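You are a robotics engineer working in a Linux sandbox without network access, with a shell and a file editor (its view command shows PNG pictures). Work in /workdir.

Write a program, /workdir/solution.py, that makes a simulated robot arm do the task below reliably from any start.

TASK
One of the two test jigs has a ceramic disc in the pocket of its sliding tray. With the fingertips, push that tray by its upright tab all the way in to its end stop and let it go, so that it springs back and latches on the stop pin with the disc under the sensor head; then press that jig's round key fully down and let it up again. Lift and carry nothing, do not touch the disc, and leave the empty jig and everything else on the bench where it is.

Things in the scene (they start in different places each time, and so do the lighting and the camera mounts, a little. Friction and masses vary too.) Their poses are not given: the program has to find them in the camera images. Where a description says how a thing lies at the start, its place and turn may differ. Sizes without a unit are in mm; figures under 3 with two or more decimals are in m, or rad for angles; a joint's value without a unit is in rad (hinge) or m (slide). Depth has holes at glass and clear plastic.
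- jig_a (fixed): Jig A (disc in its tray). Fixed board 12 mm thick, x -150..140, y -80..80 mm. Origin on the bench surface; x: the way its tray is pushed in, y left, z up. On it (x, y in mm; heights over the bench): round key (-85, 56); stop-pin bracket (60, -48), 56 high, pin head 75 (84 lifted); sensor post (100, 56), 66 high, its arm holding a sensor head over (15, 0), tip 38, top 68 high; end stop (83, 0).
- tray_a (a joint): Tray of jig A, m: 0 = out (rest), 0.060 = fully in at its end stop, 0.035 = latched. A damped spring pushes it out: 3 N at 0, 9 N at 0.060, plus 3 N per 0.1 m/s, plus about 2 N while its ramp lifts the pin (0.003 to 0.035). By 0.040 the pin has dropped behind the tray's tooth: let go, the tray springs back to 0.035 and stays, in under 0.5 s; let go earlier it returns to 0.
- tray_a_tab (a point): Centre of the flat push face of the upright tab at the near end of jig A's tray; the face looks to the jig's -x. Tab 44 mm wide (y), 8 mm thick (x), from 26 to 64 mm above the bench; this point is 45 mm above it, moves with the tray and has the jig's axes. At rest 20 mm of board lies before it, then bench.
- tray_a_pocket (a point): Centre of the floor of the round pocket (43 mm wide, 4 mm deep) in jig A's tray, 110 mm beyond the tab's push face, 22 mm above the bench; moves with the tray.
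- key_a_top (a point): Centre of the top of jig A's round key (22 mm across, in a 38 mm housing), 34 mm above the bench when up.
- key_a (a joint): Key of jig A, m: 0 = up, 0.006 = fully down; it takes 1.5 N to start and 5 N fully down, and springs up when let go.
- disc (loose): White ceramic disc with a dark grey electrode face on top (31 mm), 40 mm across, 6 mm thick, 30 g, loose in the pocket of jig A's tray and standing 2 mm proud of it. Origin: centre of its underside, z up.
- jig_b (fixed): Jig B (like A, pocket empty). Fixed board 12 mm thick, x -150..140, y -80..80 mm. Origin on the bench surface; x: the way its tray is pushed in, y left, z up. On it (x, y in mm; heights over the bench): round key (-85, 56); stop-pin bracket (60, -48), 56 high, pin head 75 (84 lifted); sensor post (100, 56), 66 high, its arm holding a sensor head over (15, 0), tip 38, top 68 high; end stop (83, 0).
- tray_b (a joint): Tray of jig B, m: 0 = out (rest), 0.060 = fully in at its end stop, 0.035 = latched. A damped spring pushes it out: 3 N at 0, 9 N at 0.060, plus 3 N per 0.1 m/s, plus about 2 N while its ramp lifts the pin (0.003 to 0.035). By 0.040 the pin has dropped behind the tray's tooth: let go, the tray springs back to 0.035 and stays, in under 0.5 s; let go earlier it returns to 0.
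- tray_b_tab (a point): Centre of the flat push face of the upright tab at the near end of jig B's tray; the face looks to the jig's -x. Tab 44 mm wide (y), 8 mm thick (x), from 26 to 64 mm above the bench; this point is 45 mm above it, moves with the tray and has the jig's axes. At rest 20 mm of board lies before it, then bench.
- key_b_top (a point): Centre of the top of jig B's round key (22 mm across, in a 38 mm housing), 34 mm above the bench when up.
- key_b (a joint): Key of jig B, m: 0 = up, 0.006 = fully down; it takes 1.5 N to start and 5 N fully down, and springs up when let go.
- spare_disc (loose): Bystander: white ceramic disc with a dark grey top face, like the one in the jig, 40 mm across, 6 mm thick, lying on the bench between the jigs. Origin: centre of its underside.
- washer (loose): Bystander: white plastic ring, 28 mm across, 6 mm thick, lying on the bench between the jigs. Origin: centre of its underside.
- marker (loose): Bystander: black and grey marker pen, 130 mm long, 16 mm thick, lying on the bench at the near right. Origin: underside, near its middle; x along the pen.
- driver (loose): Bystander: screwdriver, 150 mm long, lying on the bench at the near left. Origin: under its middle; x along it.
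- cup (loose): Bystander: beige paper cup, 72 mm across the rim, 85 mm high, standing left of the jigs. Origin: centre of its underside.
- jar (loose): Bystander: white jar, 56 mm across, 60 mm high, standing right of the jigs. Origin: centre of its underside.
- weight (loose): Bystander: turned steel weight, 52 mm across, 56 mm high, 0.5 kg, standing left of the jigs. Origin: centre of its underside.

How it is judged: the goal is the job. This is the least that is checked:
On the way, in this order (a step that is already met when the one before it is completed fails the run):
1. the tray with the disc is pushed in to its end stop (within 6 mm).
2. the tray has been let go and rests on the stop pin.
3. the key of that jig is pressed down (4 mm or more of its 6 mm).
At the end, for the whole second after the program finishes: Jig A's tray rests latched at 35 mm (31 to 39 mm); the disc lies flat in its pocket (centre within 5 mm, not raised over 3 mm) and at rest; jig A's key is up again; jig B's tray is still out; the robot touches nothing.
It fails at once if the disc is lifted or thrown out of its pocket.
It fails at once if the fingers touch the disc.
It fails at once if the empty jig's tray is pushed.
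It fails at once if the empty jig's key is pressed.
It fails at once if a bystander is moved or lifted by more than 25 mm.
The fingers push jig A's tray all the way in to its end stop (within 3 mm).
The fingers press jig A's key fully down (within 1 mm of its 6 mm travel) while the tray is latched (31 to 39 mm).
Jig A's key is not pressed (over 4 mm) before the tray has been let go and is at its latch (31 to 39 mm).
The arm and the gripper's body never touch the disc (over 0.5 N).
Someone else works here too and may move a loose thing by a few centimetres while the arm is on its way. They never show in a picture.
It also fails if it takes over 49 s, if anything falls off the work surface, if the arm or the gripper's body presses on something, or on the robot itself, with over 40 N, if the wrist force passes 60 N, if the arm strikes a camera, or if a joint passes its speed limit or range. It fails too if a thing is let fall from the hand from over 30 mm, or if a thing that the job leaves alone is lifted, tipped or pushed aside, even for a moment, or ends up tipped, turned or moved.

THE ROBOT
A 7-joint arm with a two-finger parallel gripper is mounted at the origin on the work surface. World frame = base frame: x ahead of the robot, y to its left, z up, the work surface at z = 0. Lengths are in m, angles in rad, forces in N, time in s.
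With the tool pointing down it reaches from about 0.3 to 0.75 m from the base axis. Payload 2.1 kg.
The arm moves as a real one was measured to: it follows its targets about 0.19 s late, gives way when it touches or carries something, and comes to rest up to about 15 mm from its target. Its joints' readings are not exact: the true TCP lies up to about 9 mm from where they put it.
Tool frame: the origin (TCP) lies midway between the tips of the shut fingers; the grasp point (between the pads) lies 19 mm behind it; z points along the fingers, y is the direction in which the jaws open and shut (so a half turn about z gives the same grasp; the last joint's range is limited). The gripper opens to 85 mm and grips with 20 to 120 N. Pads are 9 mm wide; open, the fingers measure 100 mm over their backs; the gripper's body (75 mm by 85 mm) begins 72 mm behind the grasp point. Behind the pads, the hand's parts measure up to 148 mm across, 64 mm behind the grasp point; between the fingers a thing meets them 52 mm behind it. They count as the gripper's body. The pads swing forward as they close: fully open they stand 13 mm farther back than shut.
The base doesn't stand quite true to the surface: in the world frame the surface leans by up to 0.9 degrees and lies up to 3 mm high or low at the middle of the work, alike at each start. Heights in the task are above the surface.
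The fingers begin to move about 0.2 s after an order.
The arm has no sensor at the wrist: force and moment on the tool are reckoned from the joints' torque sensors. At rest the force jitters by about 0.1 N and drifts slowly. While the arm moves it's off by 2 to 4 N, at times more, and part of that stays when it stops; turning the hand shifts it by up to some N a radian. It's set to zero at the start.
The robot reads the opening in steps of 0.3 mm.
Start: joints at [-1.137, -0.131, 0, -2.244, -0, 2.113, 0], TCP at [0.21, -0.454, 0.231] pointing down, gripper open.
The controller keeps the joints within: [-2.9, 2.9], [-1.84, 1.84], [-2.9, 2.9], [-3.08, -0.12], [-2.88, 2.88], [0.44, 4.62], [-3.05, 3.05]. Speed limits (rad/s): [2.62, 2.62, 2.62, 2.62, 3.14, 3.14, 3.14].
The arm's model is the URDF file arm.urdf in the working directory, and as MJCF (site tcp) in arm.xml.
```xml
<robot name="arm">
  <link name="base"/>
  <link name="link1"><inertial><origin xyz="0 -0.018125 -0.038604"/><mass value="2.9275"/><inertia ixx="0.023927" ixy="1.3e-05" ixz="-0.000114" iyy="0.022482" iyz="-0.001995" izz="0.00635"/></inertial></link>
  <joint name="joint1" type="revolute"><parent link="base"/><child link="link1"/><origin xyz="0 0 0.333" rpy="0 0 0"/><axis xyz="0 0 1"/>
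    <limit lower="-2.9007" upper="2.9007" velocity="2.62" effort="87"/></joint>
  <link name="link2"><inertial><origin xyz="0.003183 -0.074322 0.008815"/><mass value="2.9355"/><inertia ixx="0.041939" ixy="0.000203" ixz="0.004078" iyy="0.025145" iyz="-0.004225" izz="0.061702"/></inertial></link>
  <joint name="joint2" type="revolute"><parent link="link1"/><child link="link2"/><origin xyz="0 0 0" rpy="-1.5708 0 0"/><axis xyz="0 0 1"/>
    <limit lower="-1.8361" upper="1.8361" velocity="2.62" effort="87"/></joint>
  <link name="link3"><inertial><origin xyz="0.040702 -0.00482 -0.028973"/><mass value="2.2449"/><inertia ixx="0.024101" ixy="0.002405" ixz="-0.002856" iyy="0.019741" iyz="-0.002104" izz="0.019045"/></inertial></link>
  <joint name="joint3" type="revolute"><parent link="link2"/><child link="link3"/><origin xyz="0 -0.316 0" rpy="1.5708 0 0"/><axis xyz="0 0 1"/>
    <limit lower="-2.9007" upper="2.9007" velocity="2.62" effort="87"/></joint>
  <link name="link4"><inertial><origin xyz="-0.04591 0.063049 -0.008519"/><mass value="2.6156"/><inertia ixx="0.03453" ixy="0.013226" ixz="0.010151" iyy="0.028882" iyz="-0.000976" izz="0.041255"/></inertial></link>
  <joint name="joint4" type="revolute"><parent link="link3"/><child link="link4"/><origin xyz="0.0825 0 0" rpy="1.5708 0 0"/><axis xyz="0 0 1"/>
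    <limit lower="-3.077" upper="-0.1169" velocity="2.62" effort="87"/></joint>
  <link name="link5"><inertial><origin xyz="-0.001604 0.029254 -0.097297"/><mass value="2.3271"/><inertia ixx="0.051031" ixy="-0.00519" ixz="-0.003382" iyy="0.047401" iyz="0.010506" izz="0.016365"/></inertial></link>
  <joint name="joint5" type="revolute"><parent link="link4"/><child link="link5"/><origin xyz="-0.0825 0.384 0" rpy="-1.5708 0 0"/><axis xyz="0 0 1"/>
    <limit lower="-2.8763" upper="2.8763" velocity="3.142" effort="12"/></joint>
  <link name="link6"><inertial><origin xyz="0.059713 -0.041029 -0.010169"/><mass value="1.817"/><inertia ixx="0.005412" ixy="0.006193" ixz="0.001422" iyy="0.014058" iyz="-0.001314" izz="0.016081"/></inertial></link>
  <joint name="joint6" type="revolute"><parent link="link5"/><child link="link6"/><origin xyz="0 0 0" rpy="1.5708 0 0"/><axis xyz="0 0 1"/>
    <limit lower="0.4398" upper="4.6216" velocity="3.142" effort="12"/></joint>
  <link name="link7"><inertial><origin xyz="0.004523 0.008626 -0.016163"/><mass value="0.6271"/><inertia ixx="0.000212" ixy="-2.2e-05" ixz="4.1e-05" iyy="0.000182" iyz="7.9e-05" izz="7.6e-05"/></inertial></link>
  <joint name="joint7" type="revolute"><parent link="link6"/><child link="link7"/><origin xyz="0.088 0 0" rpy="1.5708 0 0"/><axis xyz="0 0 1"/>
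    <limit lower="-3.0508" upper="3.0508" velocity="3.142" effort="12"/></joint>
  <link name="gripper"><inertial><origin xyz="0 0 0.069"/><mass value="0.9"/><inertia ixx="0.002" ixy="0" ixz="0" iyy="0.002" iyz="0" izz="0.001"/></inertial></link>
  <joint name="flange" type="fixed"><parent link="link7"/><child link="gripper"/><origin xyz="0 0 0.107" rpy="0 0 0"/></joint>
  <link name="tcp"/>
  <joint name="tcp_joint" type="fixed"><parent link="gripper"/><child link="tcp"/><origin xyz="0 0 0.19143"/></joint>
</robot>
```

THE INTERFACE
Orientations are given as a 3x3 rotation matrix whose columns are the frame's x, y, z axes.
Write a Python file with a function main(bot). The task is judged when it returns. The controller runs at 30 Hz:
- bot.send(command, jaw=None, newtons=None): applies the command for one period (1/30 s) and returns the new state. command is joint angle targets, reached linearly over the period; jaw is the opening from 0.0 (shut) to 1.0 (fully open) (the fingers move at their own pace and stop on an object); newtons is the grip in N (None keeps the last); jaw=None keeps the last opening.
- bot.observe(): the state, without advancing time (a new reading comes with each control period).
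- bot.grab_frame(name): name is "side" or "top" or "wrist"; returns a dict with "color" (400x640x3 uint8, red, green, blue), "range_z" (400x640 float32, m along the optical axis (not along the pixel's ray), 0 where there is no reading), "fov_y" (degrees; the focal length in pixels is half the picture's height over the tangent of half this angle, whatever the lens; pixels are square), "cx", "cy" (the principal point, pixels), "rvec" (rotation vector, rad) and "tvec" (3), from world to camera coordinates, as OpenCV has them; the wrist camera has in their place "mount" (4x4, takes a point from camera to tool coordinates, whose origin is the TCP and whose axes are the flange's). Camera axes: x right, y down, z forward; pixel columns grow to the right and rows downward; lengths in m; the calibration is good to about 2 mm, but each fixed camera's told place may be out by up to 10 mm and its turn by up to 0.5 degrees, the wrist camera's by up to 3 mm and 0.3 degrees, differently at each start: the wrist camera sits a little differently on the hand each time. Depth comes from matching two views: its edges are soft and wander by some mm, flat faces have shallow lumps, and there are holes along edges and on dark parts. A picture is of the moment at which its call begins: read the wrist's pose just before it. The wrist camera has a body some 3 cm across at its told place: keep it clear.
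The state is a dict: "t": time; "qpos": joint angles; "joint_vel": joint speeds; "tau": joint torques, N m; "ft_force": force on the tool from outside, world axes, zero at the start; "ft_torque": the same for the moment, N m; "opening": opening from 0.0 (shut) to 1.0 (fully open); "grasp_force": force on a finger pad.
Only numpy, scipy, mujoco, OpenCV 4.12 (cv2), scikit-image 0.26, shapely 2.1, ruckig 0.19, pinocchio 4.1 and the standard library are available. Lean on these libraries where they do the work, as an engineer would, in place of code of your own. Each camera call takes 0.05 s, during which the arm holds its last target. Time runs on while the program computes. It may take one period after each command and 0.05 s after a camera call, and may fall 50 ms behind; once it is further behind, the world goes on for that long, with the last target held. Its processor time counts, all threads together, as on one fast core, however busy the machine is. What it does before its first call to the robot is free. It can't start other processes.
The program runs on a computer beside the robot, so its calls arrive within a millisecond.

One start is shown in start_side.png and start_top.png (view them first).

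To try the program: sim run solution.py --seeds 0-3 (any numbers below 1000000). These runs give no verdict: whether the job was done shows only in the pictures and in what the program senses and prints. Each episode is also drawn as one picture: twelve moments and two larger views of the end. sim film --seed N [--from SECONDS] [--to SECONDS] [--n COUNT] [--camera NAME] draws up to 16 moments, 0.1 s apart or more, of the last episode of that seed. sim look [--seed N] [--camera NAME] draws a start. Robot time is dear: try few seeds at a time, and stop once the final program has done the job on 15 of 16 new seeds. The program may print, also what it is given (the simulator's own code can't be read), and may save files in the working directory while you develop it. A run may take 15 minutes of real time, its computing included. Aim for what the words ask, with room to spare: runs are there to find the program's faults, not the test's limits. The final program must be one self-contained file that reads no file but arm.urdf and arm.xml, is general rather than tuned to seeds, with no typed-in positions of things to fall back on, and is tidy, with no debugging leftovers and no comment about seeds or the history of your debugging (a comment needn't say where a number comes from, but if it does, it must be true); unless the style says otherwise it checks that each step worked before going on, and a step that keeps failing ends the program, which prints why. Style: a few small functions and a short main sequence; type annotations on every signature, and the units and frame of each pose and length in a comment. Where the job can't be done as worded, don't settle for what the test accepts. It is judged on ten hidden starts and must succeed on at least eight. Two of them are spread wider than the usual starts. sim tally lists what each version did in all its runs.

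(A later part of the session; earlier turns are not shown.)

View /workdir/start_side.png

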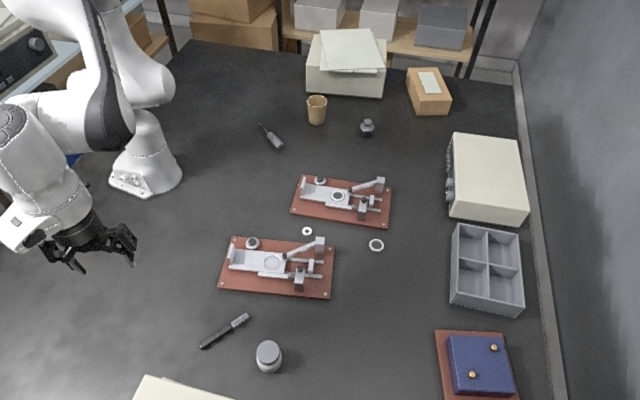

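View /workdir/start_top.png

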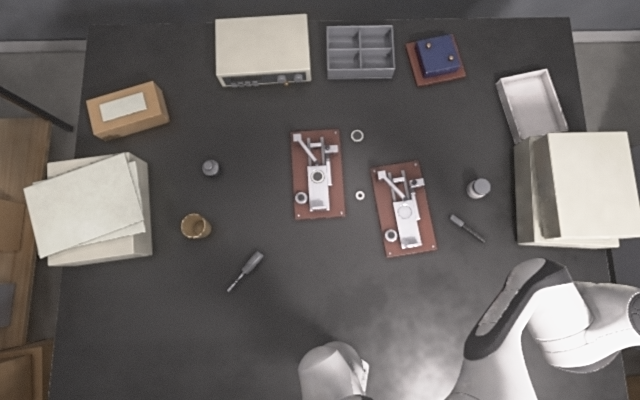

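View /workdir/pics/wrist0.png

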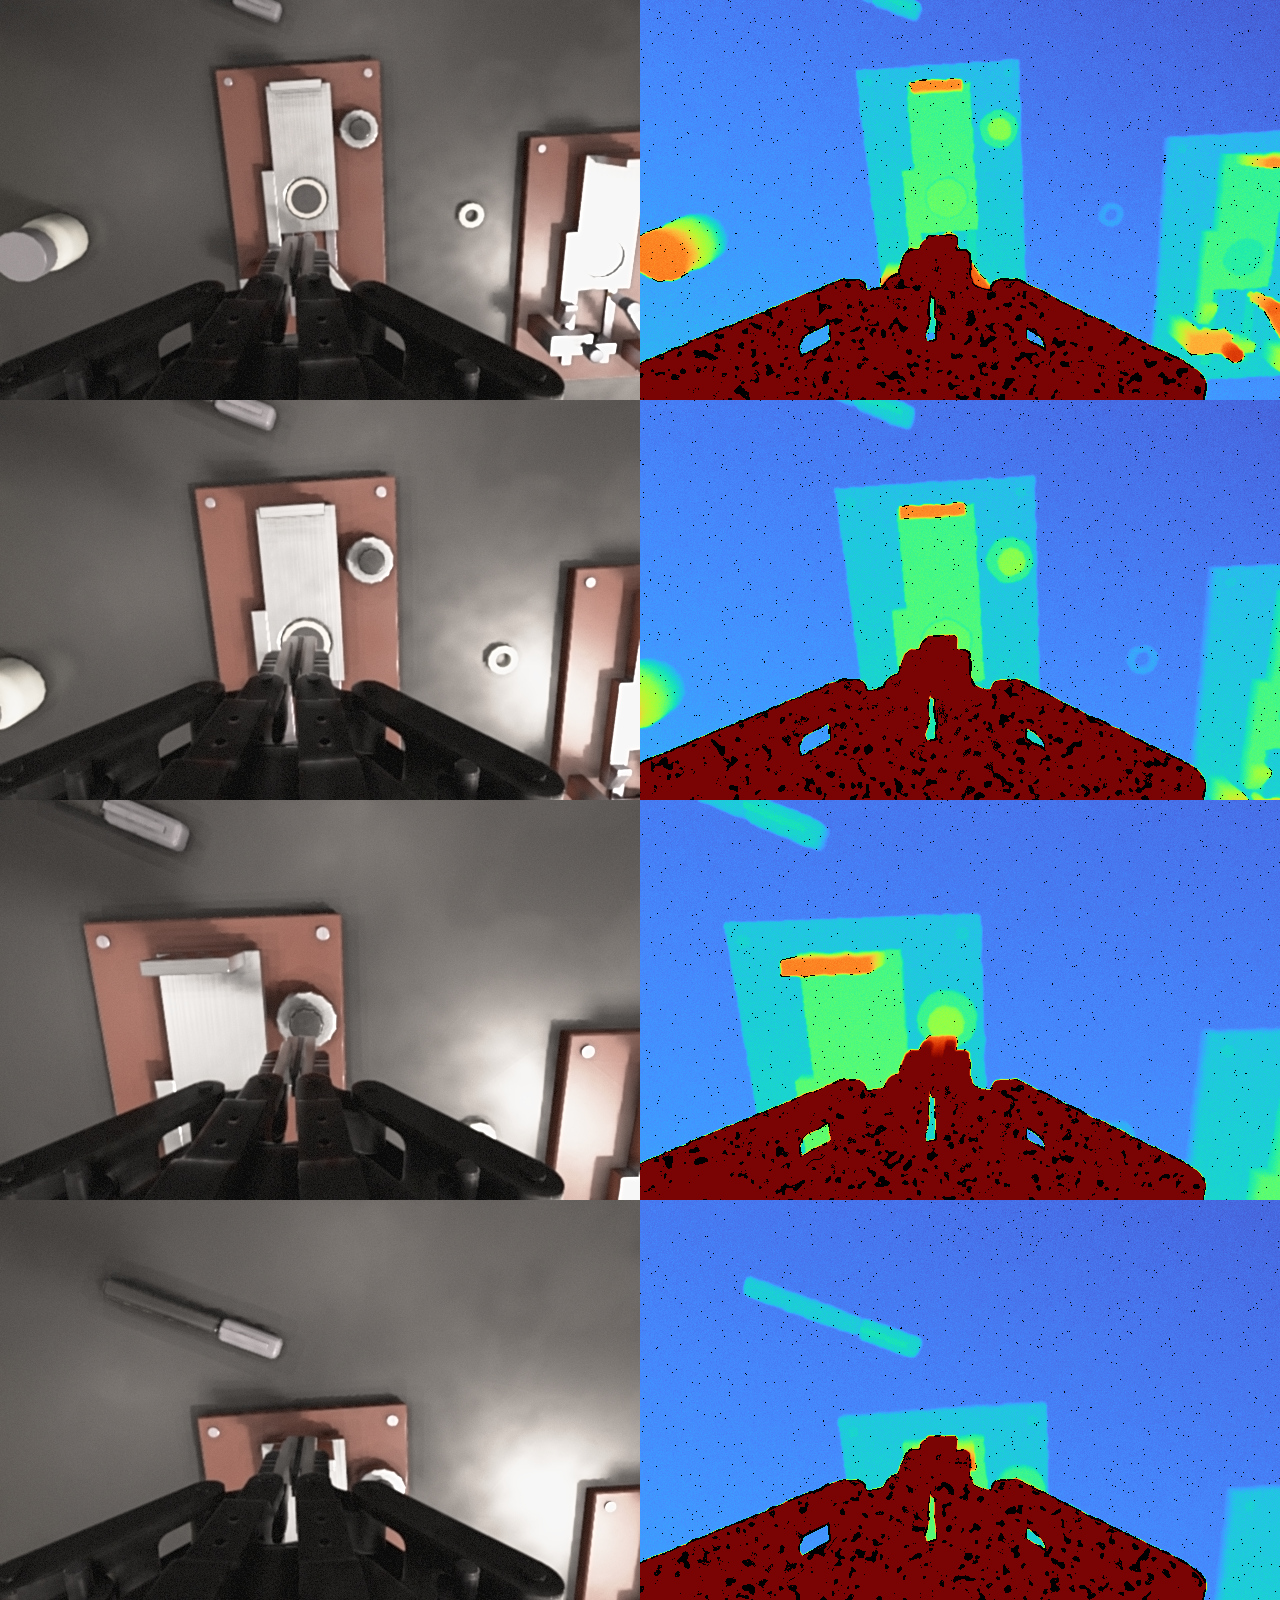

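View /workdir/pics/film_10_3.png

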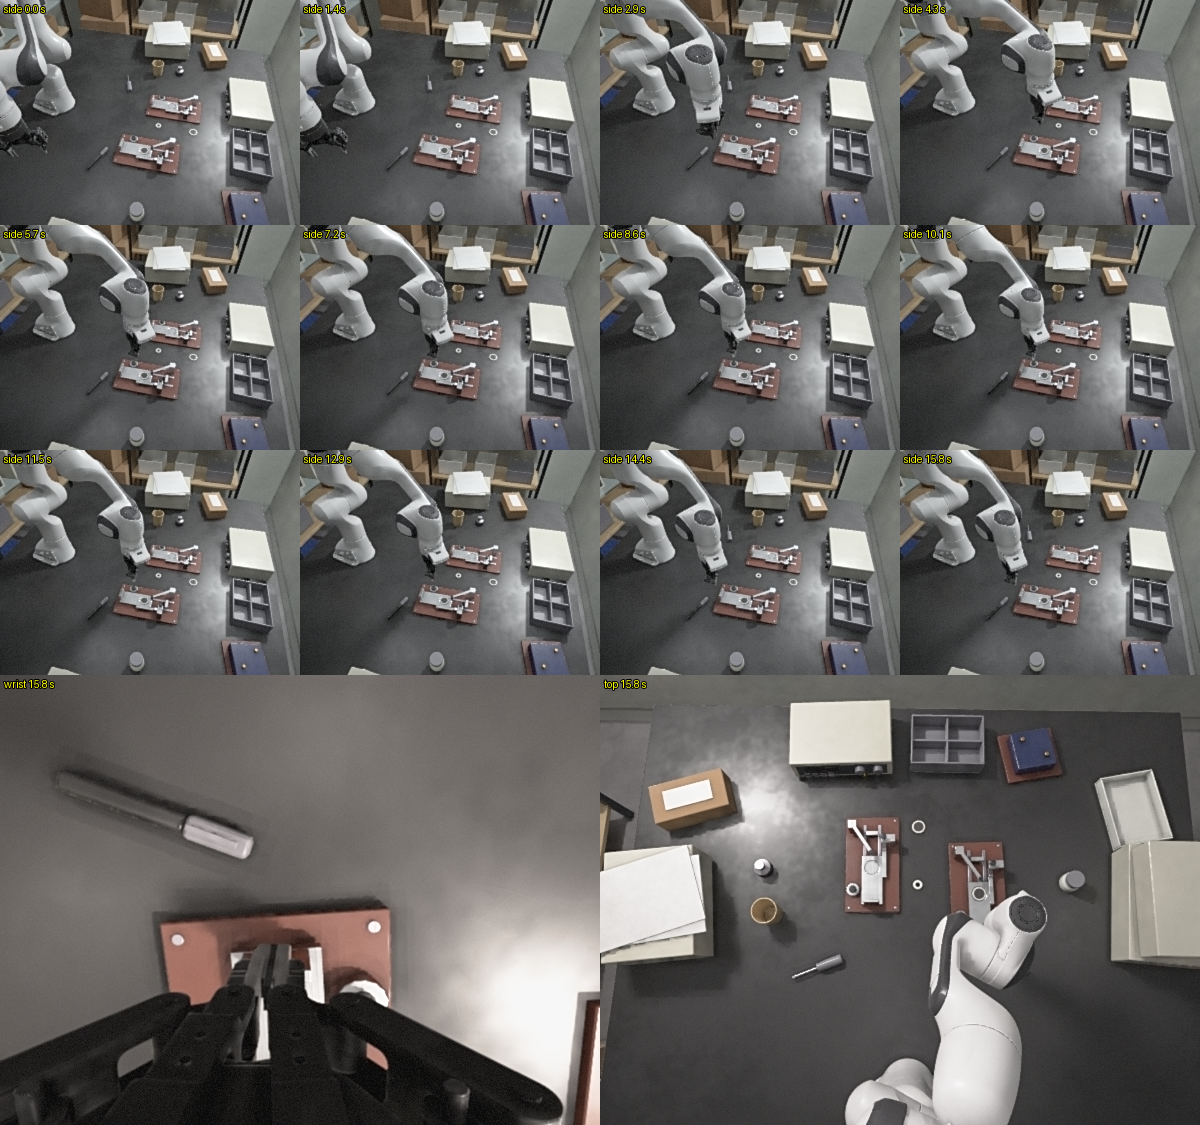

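```bash
cd /workdir; python3 -c "import matplotlib; print(matplotlib.__version__)"; cat > dev/v3.py <<'E'
import pickle,glob,cv2,numpy as np,sys
np.set_printoptions(precision=1,suppress=True,linewidth=200)
ims=[]
for f in sorted(glob.glob('data/ex*')):
  d=pickle.load(open(f,'rb'));print(f)
  for i in (0,1,2,3):
    C,fr,_=d['w'][i]
    z=fr['range_z'];fo=200/np.tan(np.radians(fr['fov_y'])/2);v,u=np.indices(z.shape)
    P=np.dstack([(u-fr['cx'])/fo*z,(v-fr['cy'])/fo*z,z])[z>0];T=fr['mount'];Q=P@T[:3,:3].T+T[:3,3];W=Q@C[:3,:3].T+C[:3,3];Q=Q*1e3
    if i==0:
      ims.append(cv2.resize(np.hstack([fr['color'][220:310,240:360,::-1],cv2.applyColorMap(np.clip((z[220:310,240:360]-.13)/.07*255,0,255).astype('u1'),cv2.COLORMAP_TURBO)]),None,fx=5,fy=5,interpolation=0))
      for z0 in list(range(4,-12,-2))+list(range(-12,-70,-6)):
        m=(Q[:,2]>z0-2)&(Q[:,2]<=z0)
        if m.sum()>3:print(' z',z0,m.sum(),'x',np.percentile(Q[m,0],[2,50,98]),'y',np.percentile(Q[m,1],[2,50,98]))
    m=(Q[:,2]>-25)&(Q[:,2]<8)&(abs(Q[:,1])<20);print('tip centroid',Q[m].mean(0))
    o,an=d['jig'];x=(W[:,:2]-o)@[np.cos(an),np.sin(an)];y=(W[:,:2]-o)@[-np.sin(an),np.cos(an)]
    A=np.c_[x,y,np.ones_like(x)];m=abs(W[:,2])<.012
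    for t in(.006,.004,.003,.002,.002):
        c=np.linalg.lstsq(A[m],W[m,2],rcond=None)[0];h=W[:,2]-A@c;m=abs(h)<t
    print(' plane',c*1e3,h[m].std()*1e3)
    k=(np.hypot(x+.085,y-.056)<.025)&(h>.031)&(h<.04);kx,ky=x[k].mean(),y[k].mean();r=np.hypot(x-kx,y-ky)
    print(' key',np.array([kx,ky])*1e3,np.array([np.median(h[(abs(r-a)<.001)&(h<.045)]) for a in np.arange(.002,.024,.002)])*1e3)
    k=(abs(x+.126)<.02)&(abs(y)<.035)&(h>.058)&(h<.07);print(' tab',np.array([x[k].mean(),y[k].mean(),np.median(h[k])])*1e3)
    k=(abs(x+.1)<.005)&(abs(y)<.035)&(h>.02)&(h<.03);print(' tray',np.percentile(y[k],[1,99])*1e3,np.median(h[k])*1e3)
cv2.imwrite('pics/tips.png',np.vstack(ims))
E
python3 dev/v3.py
```

View /workdir/pics/tips.png

```text
data/ex_014907.pkl
 z 4 4 x [ 4.6 32.6 52.4] y [-94.5 -18.1  85.3]
 z 2 13 x [-2.7  0.1 58.8] y [ -1.    9.4 126.8]
 z 0 11 x [-3.4 -0.1 75.4] y [-140.4    4.4   18.9]
 z -2 15 x [-4.2 -3.6 67.8] y [-101.6    0.2   97.9]
 z -4 32 x [-4.6 -4.1 51.2] y [-64.    0.3  13.8]
 z -6 31 x [-5.  -4.1 43.9] y [-26.2   2.4  64.9]
 z -8 32 x [-5.1 -4.2 30.7] y [-36.5   0.8   9.6]
 z -10 33 x [-6.2 -4.2 69.5] y [-135.6    0.7    8.6]
 z -12 27 x [-6.1 -4.2 36.1] y [-77.8   0.6  18.8]
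 z -18 45 x [-8.5 -4.3 17.5] y [-45.3   0.7  42.4]
 z -24 72 x [-9.2 -5.2 10.9] y [-29.5   3.   31.9]
 z -30 126 x [-9.1 -6.6 28.4] y [-12.6   0.4  57.5]
 z -36 140 x [-9.1 -6.6  9.4] y [-12.2   2.8  28.5]
 z -42 161 x [-9.  -6.7  9.3] y [-18.1   2.6  44. ]
 z -48 124 x [-9.3 -7.5 22.1] y [-46.1   0.5  42. ]
 z -54 64 x [-10.2  -6.3  20.7] y [-60.8   2.7  52.1]
 z -60 153 x [-12.6  -9.6  15.5] y [-64.8  -1.7  47. ]
 z -66 555 x [-13.3 -11.1   9. ] y [-35.1   2.9  34.3]
tip centroid [ -3.5   1.  -14.6]
 plane [20.5 -8.9 -0.8] 0.7577089111505279
 key [-85.5  50. ] [34.2 34.1 34.2 33.8 31.7 25.1 24.1 23.9 21.2 13.  12.3]
 tab [-124.    -7.    63.7]
 tray [-34.6  23.7] 26.112626534932755
tip centroid [ -2.6   1.2 -14.2]
 plane [20.6 -8.1 -0.4] 0.7134216717975362
 key [-86.4  52.2] [34.  34.1 34.2 34.  31.4 24.6 24.1 24.1 21.4 12.9 12.2]
 tab [-125.2   -5.3   63.8]
 tray [-34.1  25.5] 26.21308036545756
tip centroid [ -2.8  -0.  -14. ]
 plane [22.  -5.5  0.7] 0.6873394047098046
 key [-86.7  54.6] [34.1 34.3 34.1 34.  31.9 24.3 24.2 24.  21.1 12.6 12.1]
 tab [-125.2   -2.1   63.9]
 tray [-32.   28.1] 26.087815968399905
tip centroid [ -2.6   0.6 -13.5]
 plane [22.1 -5.1  0.9] 0.6714892355664689
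 key [-88.1  55.1] [34.2 34.2 34.1 33.8 29.8 24.4 24.2 23.5 18.7 12.3 12.2]
 tab [-125.6   -1.8   63.9]
 tray [-31.9  28.1] 26.17006091700289
data/ex_042510.pkl
 z 4 6 x [-0.9  1.6 52.5] y [-9.7  4.3 61.8]
 z 2 9 x [-1.7  1.6 14.4] y [-10.1  -4.1  15.4]
 z 0 16 x [-2.3 -0.1 67.8] y [ -4.2   6.2 139. ]
 z -2 21 x [-3.  -2.7  0.7] y [-3.9  1.3 11.4]
 z -4 32 x [-3.3 -2.9 54.2] y [-4.1  3.6 31.3]
 z -6 35 x [-3.5 -3.  48.1] y [-40.    3.9  74.6]
 z -8 31 x [-3.8 -3.  73.8] y [-128.1    2.3   30.2]
 z -10 30 x [-4.3 -2.8 72.9] y [-61.6   4.1  75.1]
 z -12 31 x [-5.1 -3.  14.1] y [-10.4   2.9  36.7]
 z -18 45 x [-7.1 -3.  50.3] y [-10.5   3.8  82.3]
 z -24 76 x [-8.  -4.7 36.2] y [-42.    2.6  16.3]
 z -30 133 x [-7.7 -5.5 10.6] y [-17.6   2.   16.6]
 z -36 165 x [-7.7 -5.1  8.6] y [-25.1   4.8  40. ]
 z -42 156 x [-7.9 -5.2 13.8] y [-27.5   3.7  31.5]
 z -48 107 x [-8.2 -6.7 12.3] y [-27.1   5.1  30. ]
 z -54 62 x [-9.3 -6.4 36.4] y [-94.8   4.6  48.9]
 z -60 219 x [-11.8  -8.6  16.7] y [-35.7   4.3  49.8]
 z -66 623 x [-11.8 -10.1  10.2] y [-31.4   5.5  42.7]
tip centroid [ -1.8   2.8 -14. ]
 plane [ 17.2 -14.2  -0.7] 0.7533268871336248
 key [-81.8  35.5] [33.8 33.9 33.4 32.4 25.5 24.8 24.3 23.5 20.7 13.5 12.5]
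 tab [-121.5  -19.9   63.6]
 tray [-34.6  33.9] 25.919097185446397
tip centroid [ -2.    3.  -14.4]
 plane [ 17.3 -13.6  -0.7] 0.705277611476245
 key [-83.4  36.1] [33.8 33.8 33.5 33.  28.6 24.7 24.2 23.4 22.5 14.1 12.3]
 tab [-122.5  -18.6   63.7]
 tray [-34.5  33.9] 25.982854010509783
tip centroid [ -1.7   2.5 -13.8]
 plane [ 18.9 -11.7   0.5] 0.6844301153640829
 key [-82.8  37.4] [34.1 34.  33.8 32.2 28.3 24.4 24.1 22.9 19.1 12.5 12. ]
 tab [-122.1  -17.    63.7]
 tray [-34.6  33.8] 25.906768753530514
tip centroid [ -1.5   2.5 -13.5]
 plane [ 19.  -11.3   0.6] 0.6679105630938206
 key [-83.  38.] [33.8 34.  33.9 32.4 27.7 24.6 24.1 22.7 17.6 12.4 11.9]
 tab [-122.5  -16.8   63.7]
 tray [-34.3  33.8] 25.96555322107993
data/ex_063264.pkl
 z 4 6 x [0.1 0.4 7.7] y [-6.3 -0.7 16.1]
 z 2 10 x [-1.   3.3 45.2] y [-3.2  6.4 15.9]
 z 0 11 x [-1.5 -1.1  5.7] y [-6.6  0.8 15.1]
 z -2 24 x [-2.  -1.4 22.1] y [-10.9   1.2   6.4]
 z -4 40 x [-2.3 -1.6 66. ] y [-101.5    0.3   91.8]
 z -6 32 x [-2.5 -1.8  6.1] y [-9.4  0.5 15.4]
 z -8 31 x [-2.9 -1.7 46.8] y [-25.9   0.8  12.1]
 z -10 27 x [-3.4 -1.5 32.6] y [-63.6  -0.2  10.2]
 z -12 33 x [-4.4 -1.8 41.1] y [-38.6   0.6  46. ]
 z -18 44 x [-6.3 -2.8 12.5] y [-11.9   0.7  16.2]
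 z -24 70 x [-6.7 -4.  22.4] y [-27.6   0.9  38.5]
 z -30 125 x [-6.6 -4.4 13.3] y [-13.1   1.5  14.6]
 z -36 188 x [-6.8 -4.3 11.9] y [-12.7   2.3  14.1]
 z -42 169 x [-6.7 -4.5 16.9] y [-15.8   1.1  13.1]
 z -48 94 x [-6.7 -5.4 27.7] y [-48.3   2.7  52.8]
 z -54 84 x [-8.9 -3.7 18.4] y [-45.2   2.4  64.7]
 z -60 258 x [-10.8  -8.9  14.9] y [-35.7   1.9  42.5]
 z -66 649 x [-11.   -8.9  10.7] y [-32.7   3.7  36.3]
tip centroid [ -1.    0.5 -14.2]
 plane [25.  16.3  2.5] 0.7507946837083997
 key [-81.2  51.6] [34.1 34.  34.2 33.6 29.8 24.6 24.1 23.9 20.2 12.9 12.1]
 tab [-121.9   -5.3   63.7]
 tray [-34.3  25.1] 26.26119931112018
tip centroid [ -0.8   0.4 -13.6]
 plane [24.1 17.6  2.9] 0.7082427500503435
 key [-83.7  51.8] [34.  34.  34.1 33.7 31.2 24.5 24.1 24.  21.7 12.8 12.3]
 tab [-124.1   -5.2   63.9]
 tray [-33.7  25.5] 26.138513187385115
tip centroid [-38.9  -1.3  -5.8]
 plane [23.4 19.9  3.1] 0.6813928690846281
 key [-84.4  53.2] [34.2 33.9 34.  33.9 31.4 24.6 24.1 24.  21.3 12.6 12.3]
 tab [-125.6   -2.4   63.8]
 tray [-32.4  26.9] 26.109943941266888
tip centroid [-70.8  -2.9 -14.4]
 plane [23.3 20.1  3. ] 0.6637620271428081
 key [-87.2  53.4] [34.2 34.1 33.9 32.7 25.  24.3 24.  23.1 14.7 12.3 12.1]
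 tab [-126.1   -3.4   63.8]
 tray [-33.3  26.6] 26.124701397241434
Traceback (most recent call last):
  File "<string>", line 1, in <module>
    import matplotlib; print(matplotlib.__version__)
    ^^^^^^^^^^^^^^^^^
ModuleNotFoundError: No module named 'matplotlib'
```

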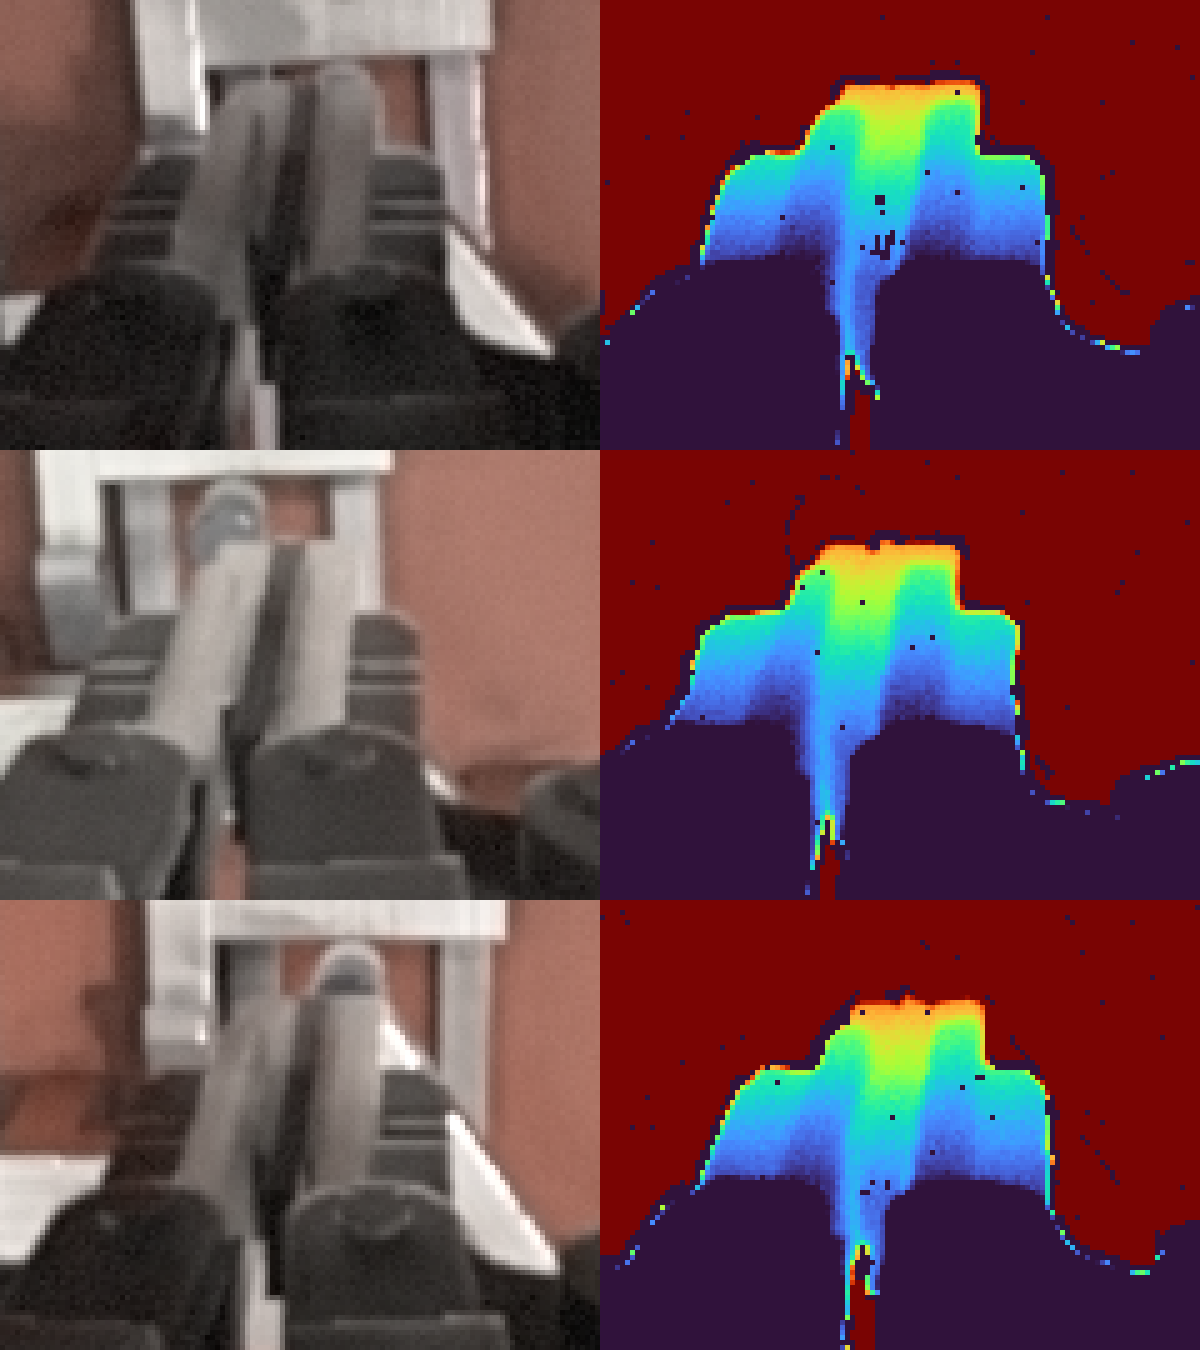

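```bash
cd /workdir; cat > solution.py <<'E'
"""Latch the tray of the jig that holds the disc, then press that jig's key.

Units are m, rad, N and s. A pose is a 4x4 matrix from a local frame to the world.
World: the robot's base frame. Jig frame: origin on the bench, x the way the tray is
pushed in, y left, z up. The hand points down, with the wrist camera on the robot's side.
"""
from collections import deque
from typing import Any, NamedTuple

import cv2
import mujoco
import numpy as np
import ruckig
from numpy.typing import ArrayLike
from scipy import ndimage, optimize
from scipy.spatial.transform import Rotation

# The jig with its tray out: places (x, y, z) and lengths in m, jig frame.
BOARD_CENTRE = np.array([-0.005, 0.0, 0.012])  # of its top face
BOARD_SIZE = np.array([0.290, 0.160])
TAB_FACE = np.array([-0.130, 0.0, 0.045])
TAB_TOP = np.array([-0.126, 0.0, 0.064])
TAB_SIZE = (0.008, 0.044)
KEY_TOP = np.array([-0.085, 0.056, 0.034])
KEY_SIZE = (0.022, 0.022)
POCKET_FLOOR = np.array([-0.020, 0.0, 0.022])
BARE_TRAY = np.array([-0.070, 0.0, 0.026])
DISC_THICKNESS = 0.006
TRAY_STROKE = 0.060
TRAY_LATCHED = 0.035
KEY_STROKE = 0.006

# Places of the TCP and lengths in m, jig frame.
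LOOKOUT = np.array([-0.070, 0.010, 0.135])  # the wrist camera sees tab, key and pocket
HOVER_HEIGHT = 0.095
STANDOFF = 0.015  # gap between the fingers and a part before they press on it
FINGER_HALF_WIDTH = 0.007  # along x, where the fingers meet the tab

# Forces in N that show a hard stop: well over the springs' 9 N and 5 N plus the sensing error.
TRAY_STOP_FORCE = 20.0
KEY_STOP_FORCE = 13.0

PERIOD = 1 / 30  # s
LAG_PERIODS = 6  # how late the arm follows its targets
ATTEMPTS = 2


class StepFailed(Exception):
    """A step did not work; the message says why."""


class View(NamedTuple):
    """One picture, pixel by pixel."""

    points: np.ndarray  # HxWx3, m, world; NaN where there is no depth
    color: np.ndarray  # HxWx3, red, green, blue


def to_world(pose: np.ndarray, points: ArrayLike) -> np.ndarray:
    """Take points (m) from the pose's own frame to the world."""
    return np.asarray(points) @ pose[:3, :3].T + pose[:3, 3]


def to_local(pose: np.ndarray, points: np.ndarray) -> np.ndarray:
    """Take points (m) from the world to the pose's own frame."""
    return (points - pose[:3, 3]) @ pose[:3, :3]


def level_pose(origin: ArrayLike, yaw: float) -> np.ndarray:
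    """The pose at origin (m, world), turned by yaw (rad) about the world's z."""
    pose = np.eye(4)
    pose[:3, :3] = Rotation.from_euler("z", yaw).as_matrix()
    pose[:3, 3] = origin
    return pose


def yaw_of(pose: np.ndarray) -> float:
    """Heading (rad, world) of the pose's x axis."""
    return float(np.arctan2(pose[1, 0], pose[0, 0]))


class Arm:
    """Straight moves and guarded presses with the hand pointing down."""

    def __init__(self, bot: Any) -> None:
        self.bot = bot
        self.model = mujoco.MjModel.from_xml_path("arm.xml")
        self.data = mujoco.MjData(self.model)
        self.joints = np.array(bot.observe()["qpos"])  # last command, rad
        self.jaw = 1.0
        self.yaw = yaw_of(self.tool_pose())  # rad, world
        self.targets = deque([self.tcp()], maxlen=LAG_PERIODS)  # latest TCP targets, m, world
        self.trim = np.zeros(3)  # added to the target against sag and friction, m, world

    def forward(self, joints: np.ndarray) -> np.ndarray:
        """Pose of the tool (m, world) at these joint angles (rad)."""
        self.data.qpos[:] = joints
        mujoco.mj_kinematics(self.model, self.data)
        site = self.data.site("tcp")
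        pose = np.eye(4)
        pose[:3, :3], pose[:3, 3] = site.xmat.reshape(3, 3), site.xpos
        return pose

    def inverse(self, point: np.ndarray, yaw: float) -> np.ndarray:
        """Joint angles (rad), elbow up, for the TCP at point (m, world) and yaw (rad, world)."""
        down = Rotation.from_euler("xz", [np.pi, yaw]).as_matrix()

        def error(joints: np.ndarray) -> np.ndarray:
            pose = self.forward(joints)
            return np.r_[pose[:3, 3] - point, 0.1 * (pose[:3, :3] - down).ravel(), 0.1 * joints[2]]

        low, high = self.model.jnt_range.T
        fit = optimize.least_squares(error, self.joints, bounds=(low + 0.1, high - 0.1))
        if np.linalg.norm(fit.fun) > 0.002:
            raise StepFailed(f"{point.round(3)} is out of reach")
        return fit.x

    def tool_pose(self) -> np.ndarray:
        """Measured pose of the tool (m, world)."""
        return self.forward(self.bot.observe()["qpos"])

    def tcp(self) -> np.ndarray:
        """Measured place of the TCP (m, world)."""
        return self.tool_pose()[:3, 3]

    def step(self, target: np.ndarray, soft_axis: np.ndarray | None = None) -> np.ndarray:
        """Track target (m, world) for one period; return the force on the tool (N, world).

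        Along soft_axis (unit vector, world) the arm is left to give way.
        """
        error = self.targets[0] - self.tcp()
        if soft_axis is not None:
            error -= (error @ soft_axis) * soft_axis
        if np.linalg.norm(target - self.targets[0]) < 0.02:  # at speed, lag swamps the error
            self.trim = np.clip(self.trim + 3.0 * PERIOD * error, -0.02, 0.02)
        self.targets.append(target)
        self.joints = self.inverse(target + self.trim, self.yaw)
        return np.array(self.bot.send(self.joints, jaw=self.jaw, newtons=40.0)["ft_force"])

    def move(self, jig: np.ndarray, place: ArrayLike, speed: float = 0.15) -> None:
        """Go straight to place (m, jig frame) at speed (m/s), lining the hand up with the jig."""
        goal = to_world(jig, place)
        self.inverse(goal, yaw_of(jig))  # refuses a goal out of reach before setting off
        request, path = ruckig.InputParameter(4), ruckig.Trajectory(4)
        request.current_position = [*self.targets[-1], self.yaw]
        request.target_position = [*goal, yaw_of(jig)]
        request.max_velocity = [speed] * 3 + [0.8]
        request.max_acceleration = [0.6] * 3 + [2.0]
        request.max_jerk = [4.0] * 3 + [12.0]
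        request.synchronization = ruckig.Synchronization.Phase
        ruckig.Ruckig(4).calculate(request, path)
        for time in np.arange(PERIOD, path.duration + PERIOD, PERIOD):
            *target, self.yaw = path.at_time(min(time, path.duration))[0]
            self.step(np.array(target))

    def settle(self, tolerance: float = 0.0015) -> None:
        """Wait for the TCP to rest within tolerance (m) of its target; fail if it stays far off."""
        for _ in range(round(1.5 / PERIOD)):
            before = self.tcp()
            self.step(self.targets[-1])
            miss = np.linalg.norm(self.tcp() - self.targets[-1])
            if miss < tolerance and np.linalg.norm(self.tcp() - before) < 0.004 * PERIOD:
                return
        if miss > 0.006:
            raise StepFailed(f"the arm stopped {miss * 1e3:.0f} mm from its target")

    def press(self, axis: np.ndarray, reach: float, speed: float, stop_force: float) -> bool:
        """Advance along axis (unit vector, world) at speed (m/s) until stop_force (N) is met.

        Return False if the TCP goes farther than reach (m) without meeting it.
        """
        target, start = self.targets[-1], self.tcp()
        unloaded = np.mean([self.step(target) for _ in range(4)], axis=0)
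        give = 0.05  # most that the arm may fall short of its target under load, m
        for advance in np.arange(0.0, reach + give, speed * PERIOD):
            force = (unloaded - self.step(target + advance * axis, axis)) @ axis
            if force > stop_force:
                for _ in range(2 * LAG_PERIODS):
                    self.step(self.targets[-1], axis)
                return True
            if (self.tcp() - start) @ axis > reach:
                break
        return False

    def release(self, axis: np.ndarray, back_to: np.ndarray, speed: float) -> None:
        """Undo a press along axis (unit vector, world): go back_to (m, world) at speed (m/s)."""
        periods = int(np.linalg.norm(self.targets[-1] - back_to) / (speed * PERIOD)) + 2
        for target in np.linspace(self.targets[-1], back_to, periods):
            self.step(target, axis)


def capture(arm: Arm, camera: str) -> View:
    """Take a picture and work out where its pixels lie (m, world)."""
    tool = arm.tool_pose()
    frame = arm.bot.grab_frame(camera)
    depth = cv2.medianBlur(frame["range_z"], 3)
    depth[depth <= 0] = np.nan
    rows, cols = np.indices(depth.shape)
    focal = depth.shape[0] / 2 / np.tan(np.radians(frame["fov_y"]) / 2)
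    rays = np.dstack([cols - frame["cx"], rows - frame["cy"], np.full(depth.shape, focal)])
    points = rays * depth[..., None] / focal  # m, camera frame
    if "mount" in frame:
        points = to_world(tool @ frame["mount"], points)
    else:
        points = (points - frame["tvec"]) @ cv2.Rodrigues(frame["rvec"])[0]
    return View(points, frame["color"].astype(np.float32))


def redness(view: View) -> np.ndarray:
    """Per pixel: about 0.17 on the jigs' red-brown boards, 0 on anything grey."""
    red, green = view.color[..., 0], view.color[..., 1]
    return (red - green) / (red + green + 1)


def within(points: np.ndarray, centre: ArrayLike, radius: float) -> np.ndarray:
    """Which points lie within radius of centre, seen from above (m, all in one frame)."""
    return np.linalg.norm(points[..., :2] - np.asarray(centre)[:2], axis=-1) < radius


def inside(points: np.ndarray, centre: ArrayLike, size: ArrayLike) -> np.ndarray:
    """Which points lie in the rectangle of this centre and size (m, all in one frame)."""
    return (2 * np.abs(points[..., :2] - np.asarray(centre)[:2]) < size).all(axis=-1)


def jig_relief(points: np.ndarray) -> np.ndarray:
    """Rough height (m over the bench) of a jig with its tray out, at points (m, jig frame)."""
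    height = np.zeros(points.shape[:-1], np.float32)
    height[inside(points, BOARD_CENTRE, BOARD_SIZE)] = BOARD_CENTRE[2]
    height[inside(points, (-0.060, 0.0), (0.140, 0.060))] = BARE_TRAY[2]
    height[inside(points, TAB_TOP, TAB_SIZE)] = TAB_TOP[2]
    height[inside(points, (0.060, -0.048), (0.024, 0.040))] = 0.056  # stop-pin bracket
    height[inside(points, (0.083, 0.0), (0.010, 0.032))] = 0.030  # end stop
    height[inside(points, (0.100, 0.056), (0.024, 0.024))] = 0.066  # sensor post
    for spot in np.linspace((0.015, 0.0), (0.100, 0.056), 15):  # sensor arm
        height[within(points, spot, 0.0065)] = 0.066
    height[within(points, KEY_TOP, 0.019)] = 0.028  # key and housing, blurred together
    return height


def plan_image(view: View, corner: np.ndarray, shape: tuple[int, int], cell: float) -> np.ndarray:
    """Height (m) and redness on a grid of cell (m) from corner (m, world), rows along x."""
    index = np.round((view.points[..., :2] - corner) / cell)
    seen = ((index >= 0) & (index < shape)).all(axis=-1)
    values = np.dstack([np.clip(view.points[..., 2], -0.03, 0.10), redness(view)])
    plan = np.full((*shape, 2), np.nan, np.float32)
    plan[tuple(index[seen].astype(int).T)] = values[seen]
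    _, nearest = ndimage.distance_transform_edt(np.isnan(plan[..., 0]), return_indices=True)
    return plan[tuple(nearest)]


def find_jigs(view: View) -> list[np.ndarray]:
    """Rough poses (m, world) of up to two jigs, matched by relief and colour from above."""
    cell, corner = 0.004, np.array([0.10, -0.70])  # m, world: the grid spans the arm's reach
    plan = cv2.split(plan_image(view, corner, (240, 350), cell))
    half = 46  # cells from a template's centre to its edge
    offsets = np.stack(np.mgrid[-half:half + 1, -half:half + 1, :1], axis=-1)[:, :, 0] * cell
    yaws = np.radians(np.arange(-88, 89, 4))
    scores = []
    for yaw in yaws:
        points = to_local(level_pose(np.zeros(3), yaw), offsets)
        relief = jig_relief(points)
        bare_board = np.isclose(relief, BOARD_CENTRE[2]).astype(np.float32)
        mask = inside(points, BOARD_CENTRE, BOARD_SIZE + 0.024).astype(np.float32)
        scores.append([cv2.matchTemplate(image, template, cv2.TM_CCOEFF_NORMED, mask=mask)
                       for image, template in zip(plan, (relief, bare_board))])
    scores = np.nan_to_num(scores, posinf=0.0, neginf=0.0).mean(axis=1)
    origins = corner + (np.dstack(np.indices(scores.shape[1:])) + half) * cell
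    jigs = []
    while len(jigs) < 2 and scores.max() > 0.35:
        turn, row, col = np.unravel_index(scores.argmax(), scores.shape)
        jigs.append(level_pose([*origins[row, col], 0.0], yaws[turn]))
        scores[:, within(origins, origins[row, col], 0.14)] = 0.0
    return jigs


def pocket_brightness(view: View, jig: np.ndarray) -> float:
    """Brightness of a jig's pocket over its tray's: about 1 if empty, 0.5 with the disc."""
    points = to_local(jig, view.points)
    pocket, tray = (view.color[within(points, spot, 0.011)] for spot in (POCKET_FLOOR, BARE_TRAY))
    return float(pocket.mean() / tray.mean()) if pocket.size and tray.size else 0.0


def heights_over_bench(view: View) -> np.ndarray:
    """Per pixel: height (m) over a plane fitted to the bare bench."""
    low = view.points[(np.abs(view.points[..., 2]) < 0.03) & (redness(view) < 0.08)][::50]
    if len(low) < 100:
        raise StepFailed("the wrist camera does not see the bench")
    middle = np.median(low, axis=0)

    def height(plane: np.ndarray, points: np.ndarray) -> np.ndarray:
        return (points - middle) @ [plane[0], plane[1], 1.0] + plane[2]

    fit = optimize.least_squares(height, np.zeros(3), args=(low,), loss="cauchy", f_scale=0.002)
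    return height(fit.x, view.points)


def find_face(view: View, band: np.ndarray, size: ArrayLike, near: np.ndarray) -> np.ndarray | None:
    """Centre of the patch of the band's pixels with this size (m) near a point (m, world)."""
    labels, _ = ndimage.label(ndimage.binary_opening(band & within(view.points, near, 0.075)))
    for pixels in ndimage.value_indices(labels, ignore_value=0).values():
        points = view.points[pixels]
        centre, sides, _ = cv2.minAreaRect(points[:, :2].astype(np.float32))
        if np.allclose(sorted(sides), size, atol=0.006):
            return np.array([*centre, np.median(points[:, 2])])
    return None


class Survey(NamedTuple):
    """What the wrist camera sees of one jig."""

    jig: np.ndarray  # pose, m, world
    tray: float  # how far the tray is in, m
    key: float  # how far the key is down, m
    loaded: bool  # the disc is in the pocket; shows only with the tray out and the jaws open


def survey(arm: Arm, jig: np.ndarray) -> Survey:
    """Look from close by at the jig with about this pose (m, world)."""
    arm.move(jig, LOOKOUT, speed=0.3)
    for _ in range(3):
        arm.settle(tolerance=0.005)
        view = capture(arm, "wrist")
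        height = heights_over_bench(view)
        key, tab = (find_face(view, np.abs(height - top[2]) < 0.004, size, to_world(jig, top))
                    for top, size in ((KEY_TOP, KEY_SIZE), (TAB_TOP, TAB_SIZE)))
        if key is not None and tab is not None:
            break
    else:
        raise StepFailed("the wrist camera does not find the jig's key and tab")
    yaw, at_rest = yaw_of(jig), TAB_TOP - KEY_TOP
    seen = to_local(jig, tab) - to_local(jig, key)
    if abs(np.hypot(*seen[:2]) - np.hypot(*at_rest[:2])) < 0.004:  # tray out: this fixes the yaw
        yaw += np.angle(complex(*seen[:2]) / complex(*at_rest[:2]))
    jig = level_pose(to_world(level_pose(key, yaw), -KEY_TOP), yaw)
    pocket = height[within(to_local(jig, view.points), POCKET_FLOOR, 0.014)] - POCKET_FLOOR[2]
    return Survey(
        jig=jig,
        tray=float(to_local(jig, tab)[0] - TAB_TOP[0]),
        key=float(KEY_TOP[2] - np.median(height[within(view.points, key, 0.007)])),
        loaded=bool(pocket.size and abs(np.median(pocket) - DISC_THICKNESS) < 0.003),
    )


def is_latched(state: Survey) -> bool:
    """Whether the tray rests on the stop pin."""
    return abs(state.tray - TRAY_LATCHED) < 0.004


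def find_loaded_jig(arm: Arm) -> Survey:
    """Find the jigs from above, and confirm from close by which one holds the disc."""
    view = capture(arm, "top")
    jigs = find_jigs(view)
    for index in np.argsort([pocket_brightness(view, jig) for jig in jigs]):
        state = survey(arm, jigs[index])
        if state.loaded:
            return state
    raise StepFailed(f"found {len(jigs)} jigs, and the disc in none")


def shut_jaws(arm: Arm) -> None:
    """Shut the fingers so that they act as one tip."""
    arm.jaw = 0.0
    for _ in range(round(3.0 / PERIOD)):
        arm.step(arm.targets[-1])
        if arm.bot.observe()["opening"] < 0.03:
            return
    raise StepFailed("the jaws do not shut")


def stroke(arm: Arm, jig: np.ndarray, touch: np.ndarray, direction: np.ndarray,
           length: float, speed: float, stop_force: float) -> bool:
    """Push a sprung part to its stop, let it go and rise; return whether it met that stop.

    The TCP meets the part at touch (m, jig frame); the part then goes by length (m) along
    direction (unit vector, jig frame) at speed (m/s), until stop_force (N) shows the stop.
    """
    ready, axis = touch - STANDOFF * direction, jig[:3, :3] @ direction
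    hover = [*ready[:2], HOVER_HEIGHT]
    arm.move(jig, hover)
    arm.settle(tolerance=0.004)
    arm.move(jig, ready, speed=0.08)
    arm.settle()
    stopped = arm.press(axis, STANDOFF + length + 0.010, speed, stop_force)
    travel = (to_local(jig, arm.tcp()) - touch) @ direction
    arm.release(axis, to_world(jig, ready), speed=0.05)
    arm.move(jig, hover)
    print(f"pushed {travel * 1e3:.1f} of {length * 1e3:.0f} mm, hard stop felt: {stopped}")
    return stopped and travel > length - 0.005


def latch_tray(arm: Arm, state: Survey) -> Survey:
    """Push the tray to its end stop and let it spring back onto the stop pin."""
    inward = np.array([1.0, 0.0, 0.0])
    touch = TAB_FACE - FINGER_HALF_WIDTH * inward
    for _ in range(ATTEMPTS):
        full = stroke(arm, state.jig, touch, inward, TRAY_STROKE, 0.03, TRAY_STOP_FORCE)
        state = survey(arm, state.jig)
        if full and is_latched(state):
            return state
    raise StepFailed(f"the tray rests at {state.tray * 1e3:.0f} mm; end stop reached: {full}")


def press_key(arm: Arm, state: Survey) -> Survey:
    """Press the key fully down and let it up again."""
    down = np.array([0.0, 0.0, -1.0])
    for _ in range(ATTEMPTS):
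        full = stroke(arm, state.jig, KEY_TOP, down, KEY_STROKE, 0.015, KEY_STOP_FORCE)
        state = survey(arm, state.jig)
        if not is_latched(state):
            raise StepFailed("the tray has left its latch")
        if full and state.key < 0.002:
            return state
    raise StepFailed(f"the key rests {state.key * 1e3:.0f} mm down; fully pressed: {full}")


def main(bot: Any) -> None:
    """Do the job, or stop at the first step that keeps failing and print why."""
    arm = Arm(bot)
    try:
        state = find_loaded_jig(arm)
        shut_jaws(arm)
        state = latch_tray(arm, state)
        state = press_key(arm, state)
    except StepFailed as failure:
        print(f"stopped: {failure}")
    else:
        print(f"done: tray latched at {state.tray * 1e3:.1f} mm, key pressed and up again")
E
cat > dev/tail.py <<'E'

import pickle
_main=main;_survey=survey;_press=Arm.press
OUT={'log':[],'frames':[],'sv':[],'press':[]}
class Spy:
    def __init__(s,b): s.b=b
    def observe(s): return s.b.observe()
    def grab_frame(s,n):
        q=s.b.observe()['qpos'];f=s.b.grab_frame(n);OUT['frames'].append((n,q,f));return f
    def send(s,c,**k):
        st=s.b.send(c,**k);OUT['log'].append((np.array(c),st));return st
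def survey(arm,jig):
    r=_survey(arm,jig);OUT['sv'].append(r._asdict())
    print('t %.1f survey'%arm.bot.observe()['t'],(r.jig[:3,3]*1e3).round(1),'yaw %.1f tray %.1f key %.1f'%(np.degrees(yaw_of(r.jig)),r.tray*1e3,r.key*1e3),r.loaded);return r
def press(self,*a,**k):
    i=len(OUT['log']);r=_press(self,*a,**k);self.bot.grab_frame('wrist');OUT['press'].append((i,len(OUT['log']),len(OUT['frames'])-1,len(OUT['sv'])-1));return r
Arm.press=press
def main(bot):
    try:_main(Spy(bot))
    finally:
        tag='%06d'%int(abs(OUT['frames'][0][2]['tvec'][0])*1e6);print(tag);pickle.dump(OUT,open(f'/workdir/data/run_{tag}.pkl','wb'))
E
cat > dev/t2.py <<'E'
import sys;sys.path.insert(0,'.')
import pickle,glob,time
from solution import *
class B:
    def __init__(s):s.q=np.array([-1.137,-0.131,0,-2.244,0,2.113,0]);s.n=0;s.v=0
    def observe(s):return dict(qpos=s.q,ft_force=np.zeros(3),opening=0)
    def send(s,q,**k):s.v=max(s.v,abs(q-s.q).max()*30);s.q=q;s.n+=1;return s.observe()
    def grab_frame(s,n):return s.f
for f in sorted(glob.glob('data/ex*')):
    d=pickle.load(open(f,'rb'));b=B();a=Arm(b);b.f=d['top'];t=time.process_time();v=capture(a,'top');js=find_jigs(v);print(time.process_time()-t,[(j[:2,3],yaw_of(j),pocket_brightness(v,j)) for j in js])
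    j=min(js,key=lambda j:pocket_brightness(v,j));t=time.process_time();a.move(j,LOOKOUT,.3);print('step',(time.process_time()-t)/b.n,b.n,b.v)
    a.move=lambda*x,**k:0;a.settle=a.move
    for i in (0,1,2):
        a.tool_pose=lambda:d['w'][i][0];b.f=d['w'][i][1];t=time.process_time();s=survey(a,j);print(round(time.process_time()-t,2),s.jig[:3,3].round(4),np.degrees(yaw_of(s.jig)).round(1),s[1:])
E
python3 dev/t2.py
```

```text
0.915622478 [(array([0.632, 0.112]), 0.06981317007977318, 0.9808610081672668), (array([ 0.56 , -0.204]), 0.06981317007977318, 0.5411893129348755)]
step 0.0010767003809523835 63 0.5255481158160702
0.05 [ 0.5593 -0.2068 -0.0031] 2.0 (4.412631394806743e-06, -9.923474245000785e-05, True)
0.04 [ 0.5591 -0.2039 -0.0027] 2.4 (-0.0003556615257565843, -2.839125188134478e-05, True)
0.04 [ 0.5594 -0.2024 -0.0015] 2.1 (-0.0003055929623374254, -0.1276649234679215, True)
0.891397827 [(array([0.536, 0.128]), 0.13962634015954636, 0.9350808262825012), (array([ 0.664, -0.256]), 0.20943951023931953, 0.5104600787162781)]
step 0.001046111808823531 68 0.5354330843100619
0.05 [ 0.675  -0.2791 -0.0029] 12.3 (-0.00018767991197668477, 9.645168280607297e-05, True)
0.05 [ 0.6739 -0.2772 -0.003 ] 12.8 (0.00034195670693148994, 0.00030505875109906877, True)
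0.04 [ 0.6744 -0.2747 -0.0017] 13.1 (-2.5413091042203462e-05, -0.00015432680291312117, False)
0.8573435999999997 [(array([0.596, 0.268]), -0.20943951023931953, 0.4512695074081421), (array([ 0.608, -0.056]), 0.0, 0.9498032331466675)]
step 0.0010356210736842148 95 0.8776671765894367
0.04 [0.5971 0.2622 0.0011] -12.3 (-0.00057882057525524, -2.1538401065203383e-05, True)
0.04 [0.5956 0.2643 0.0016] -11.5 (-0.0008399200394519912, -1.182456870654075e-05, True)
0.04 [0.5953 0.2664 0.002 ] -11.3 (-0.000795850381121288, -0.00015592652311371968, True)
```

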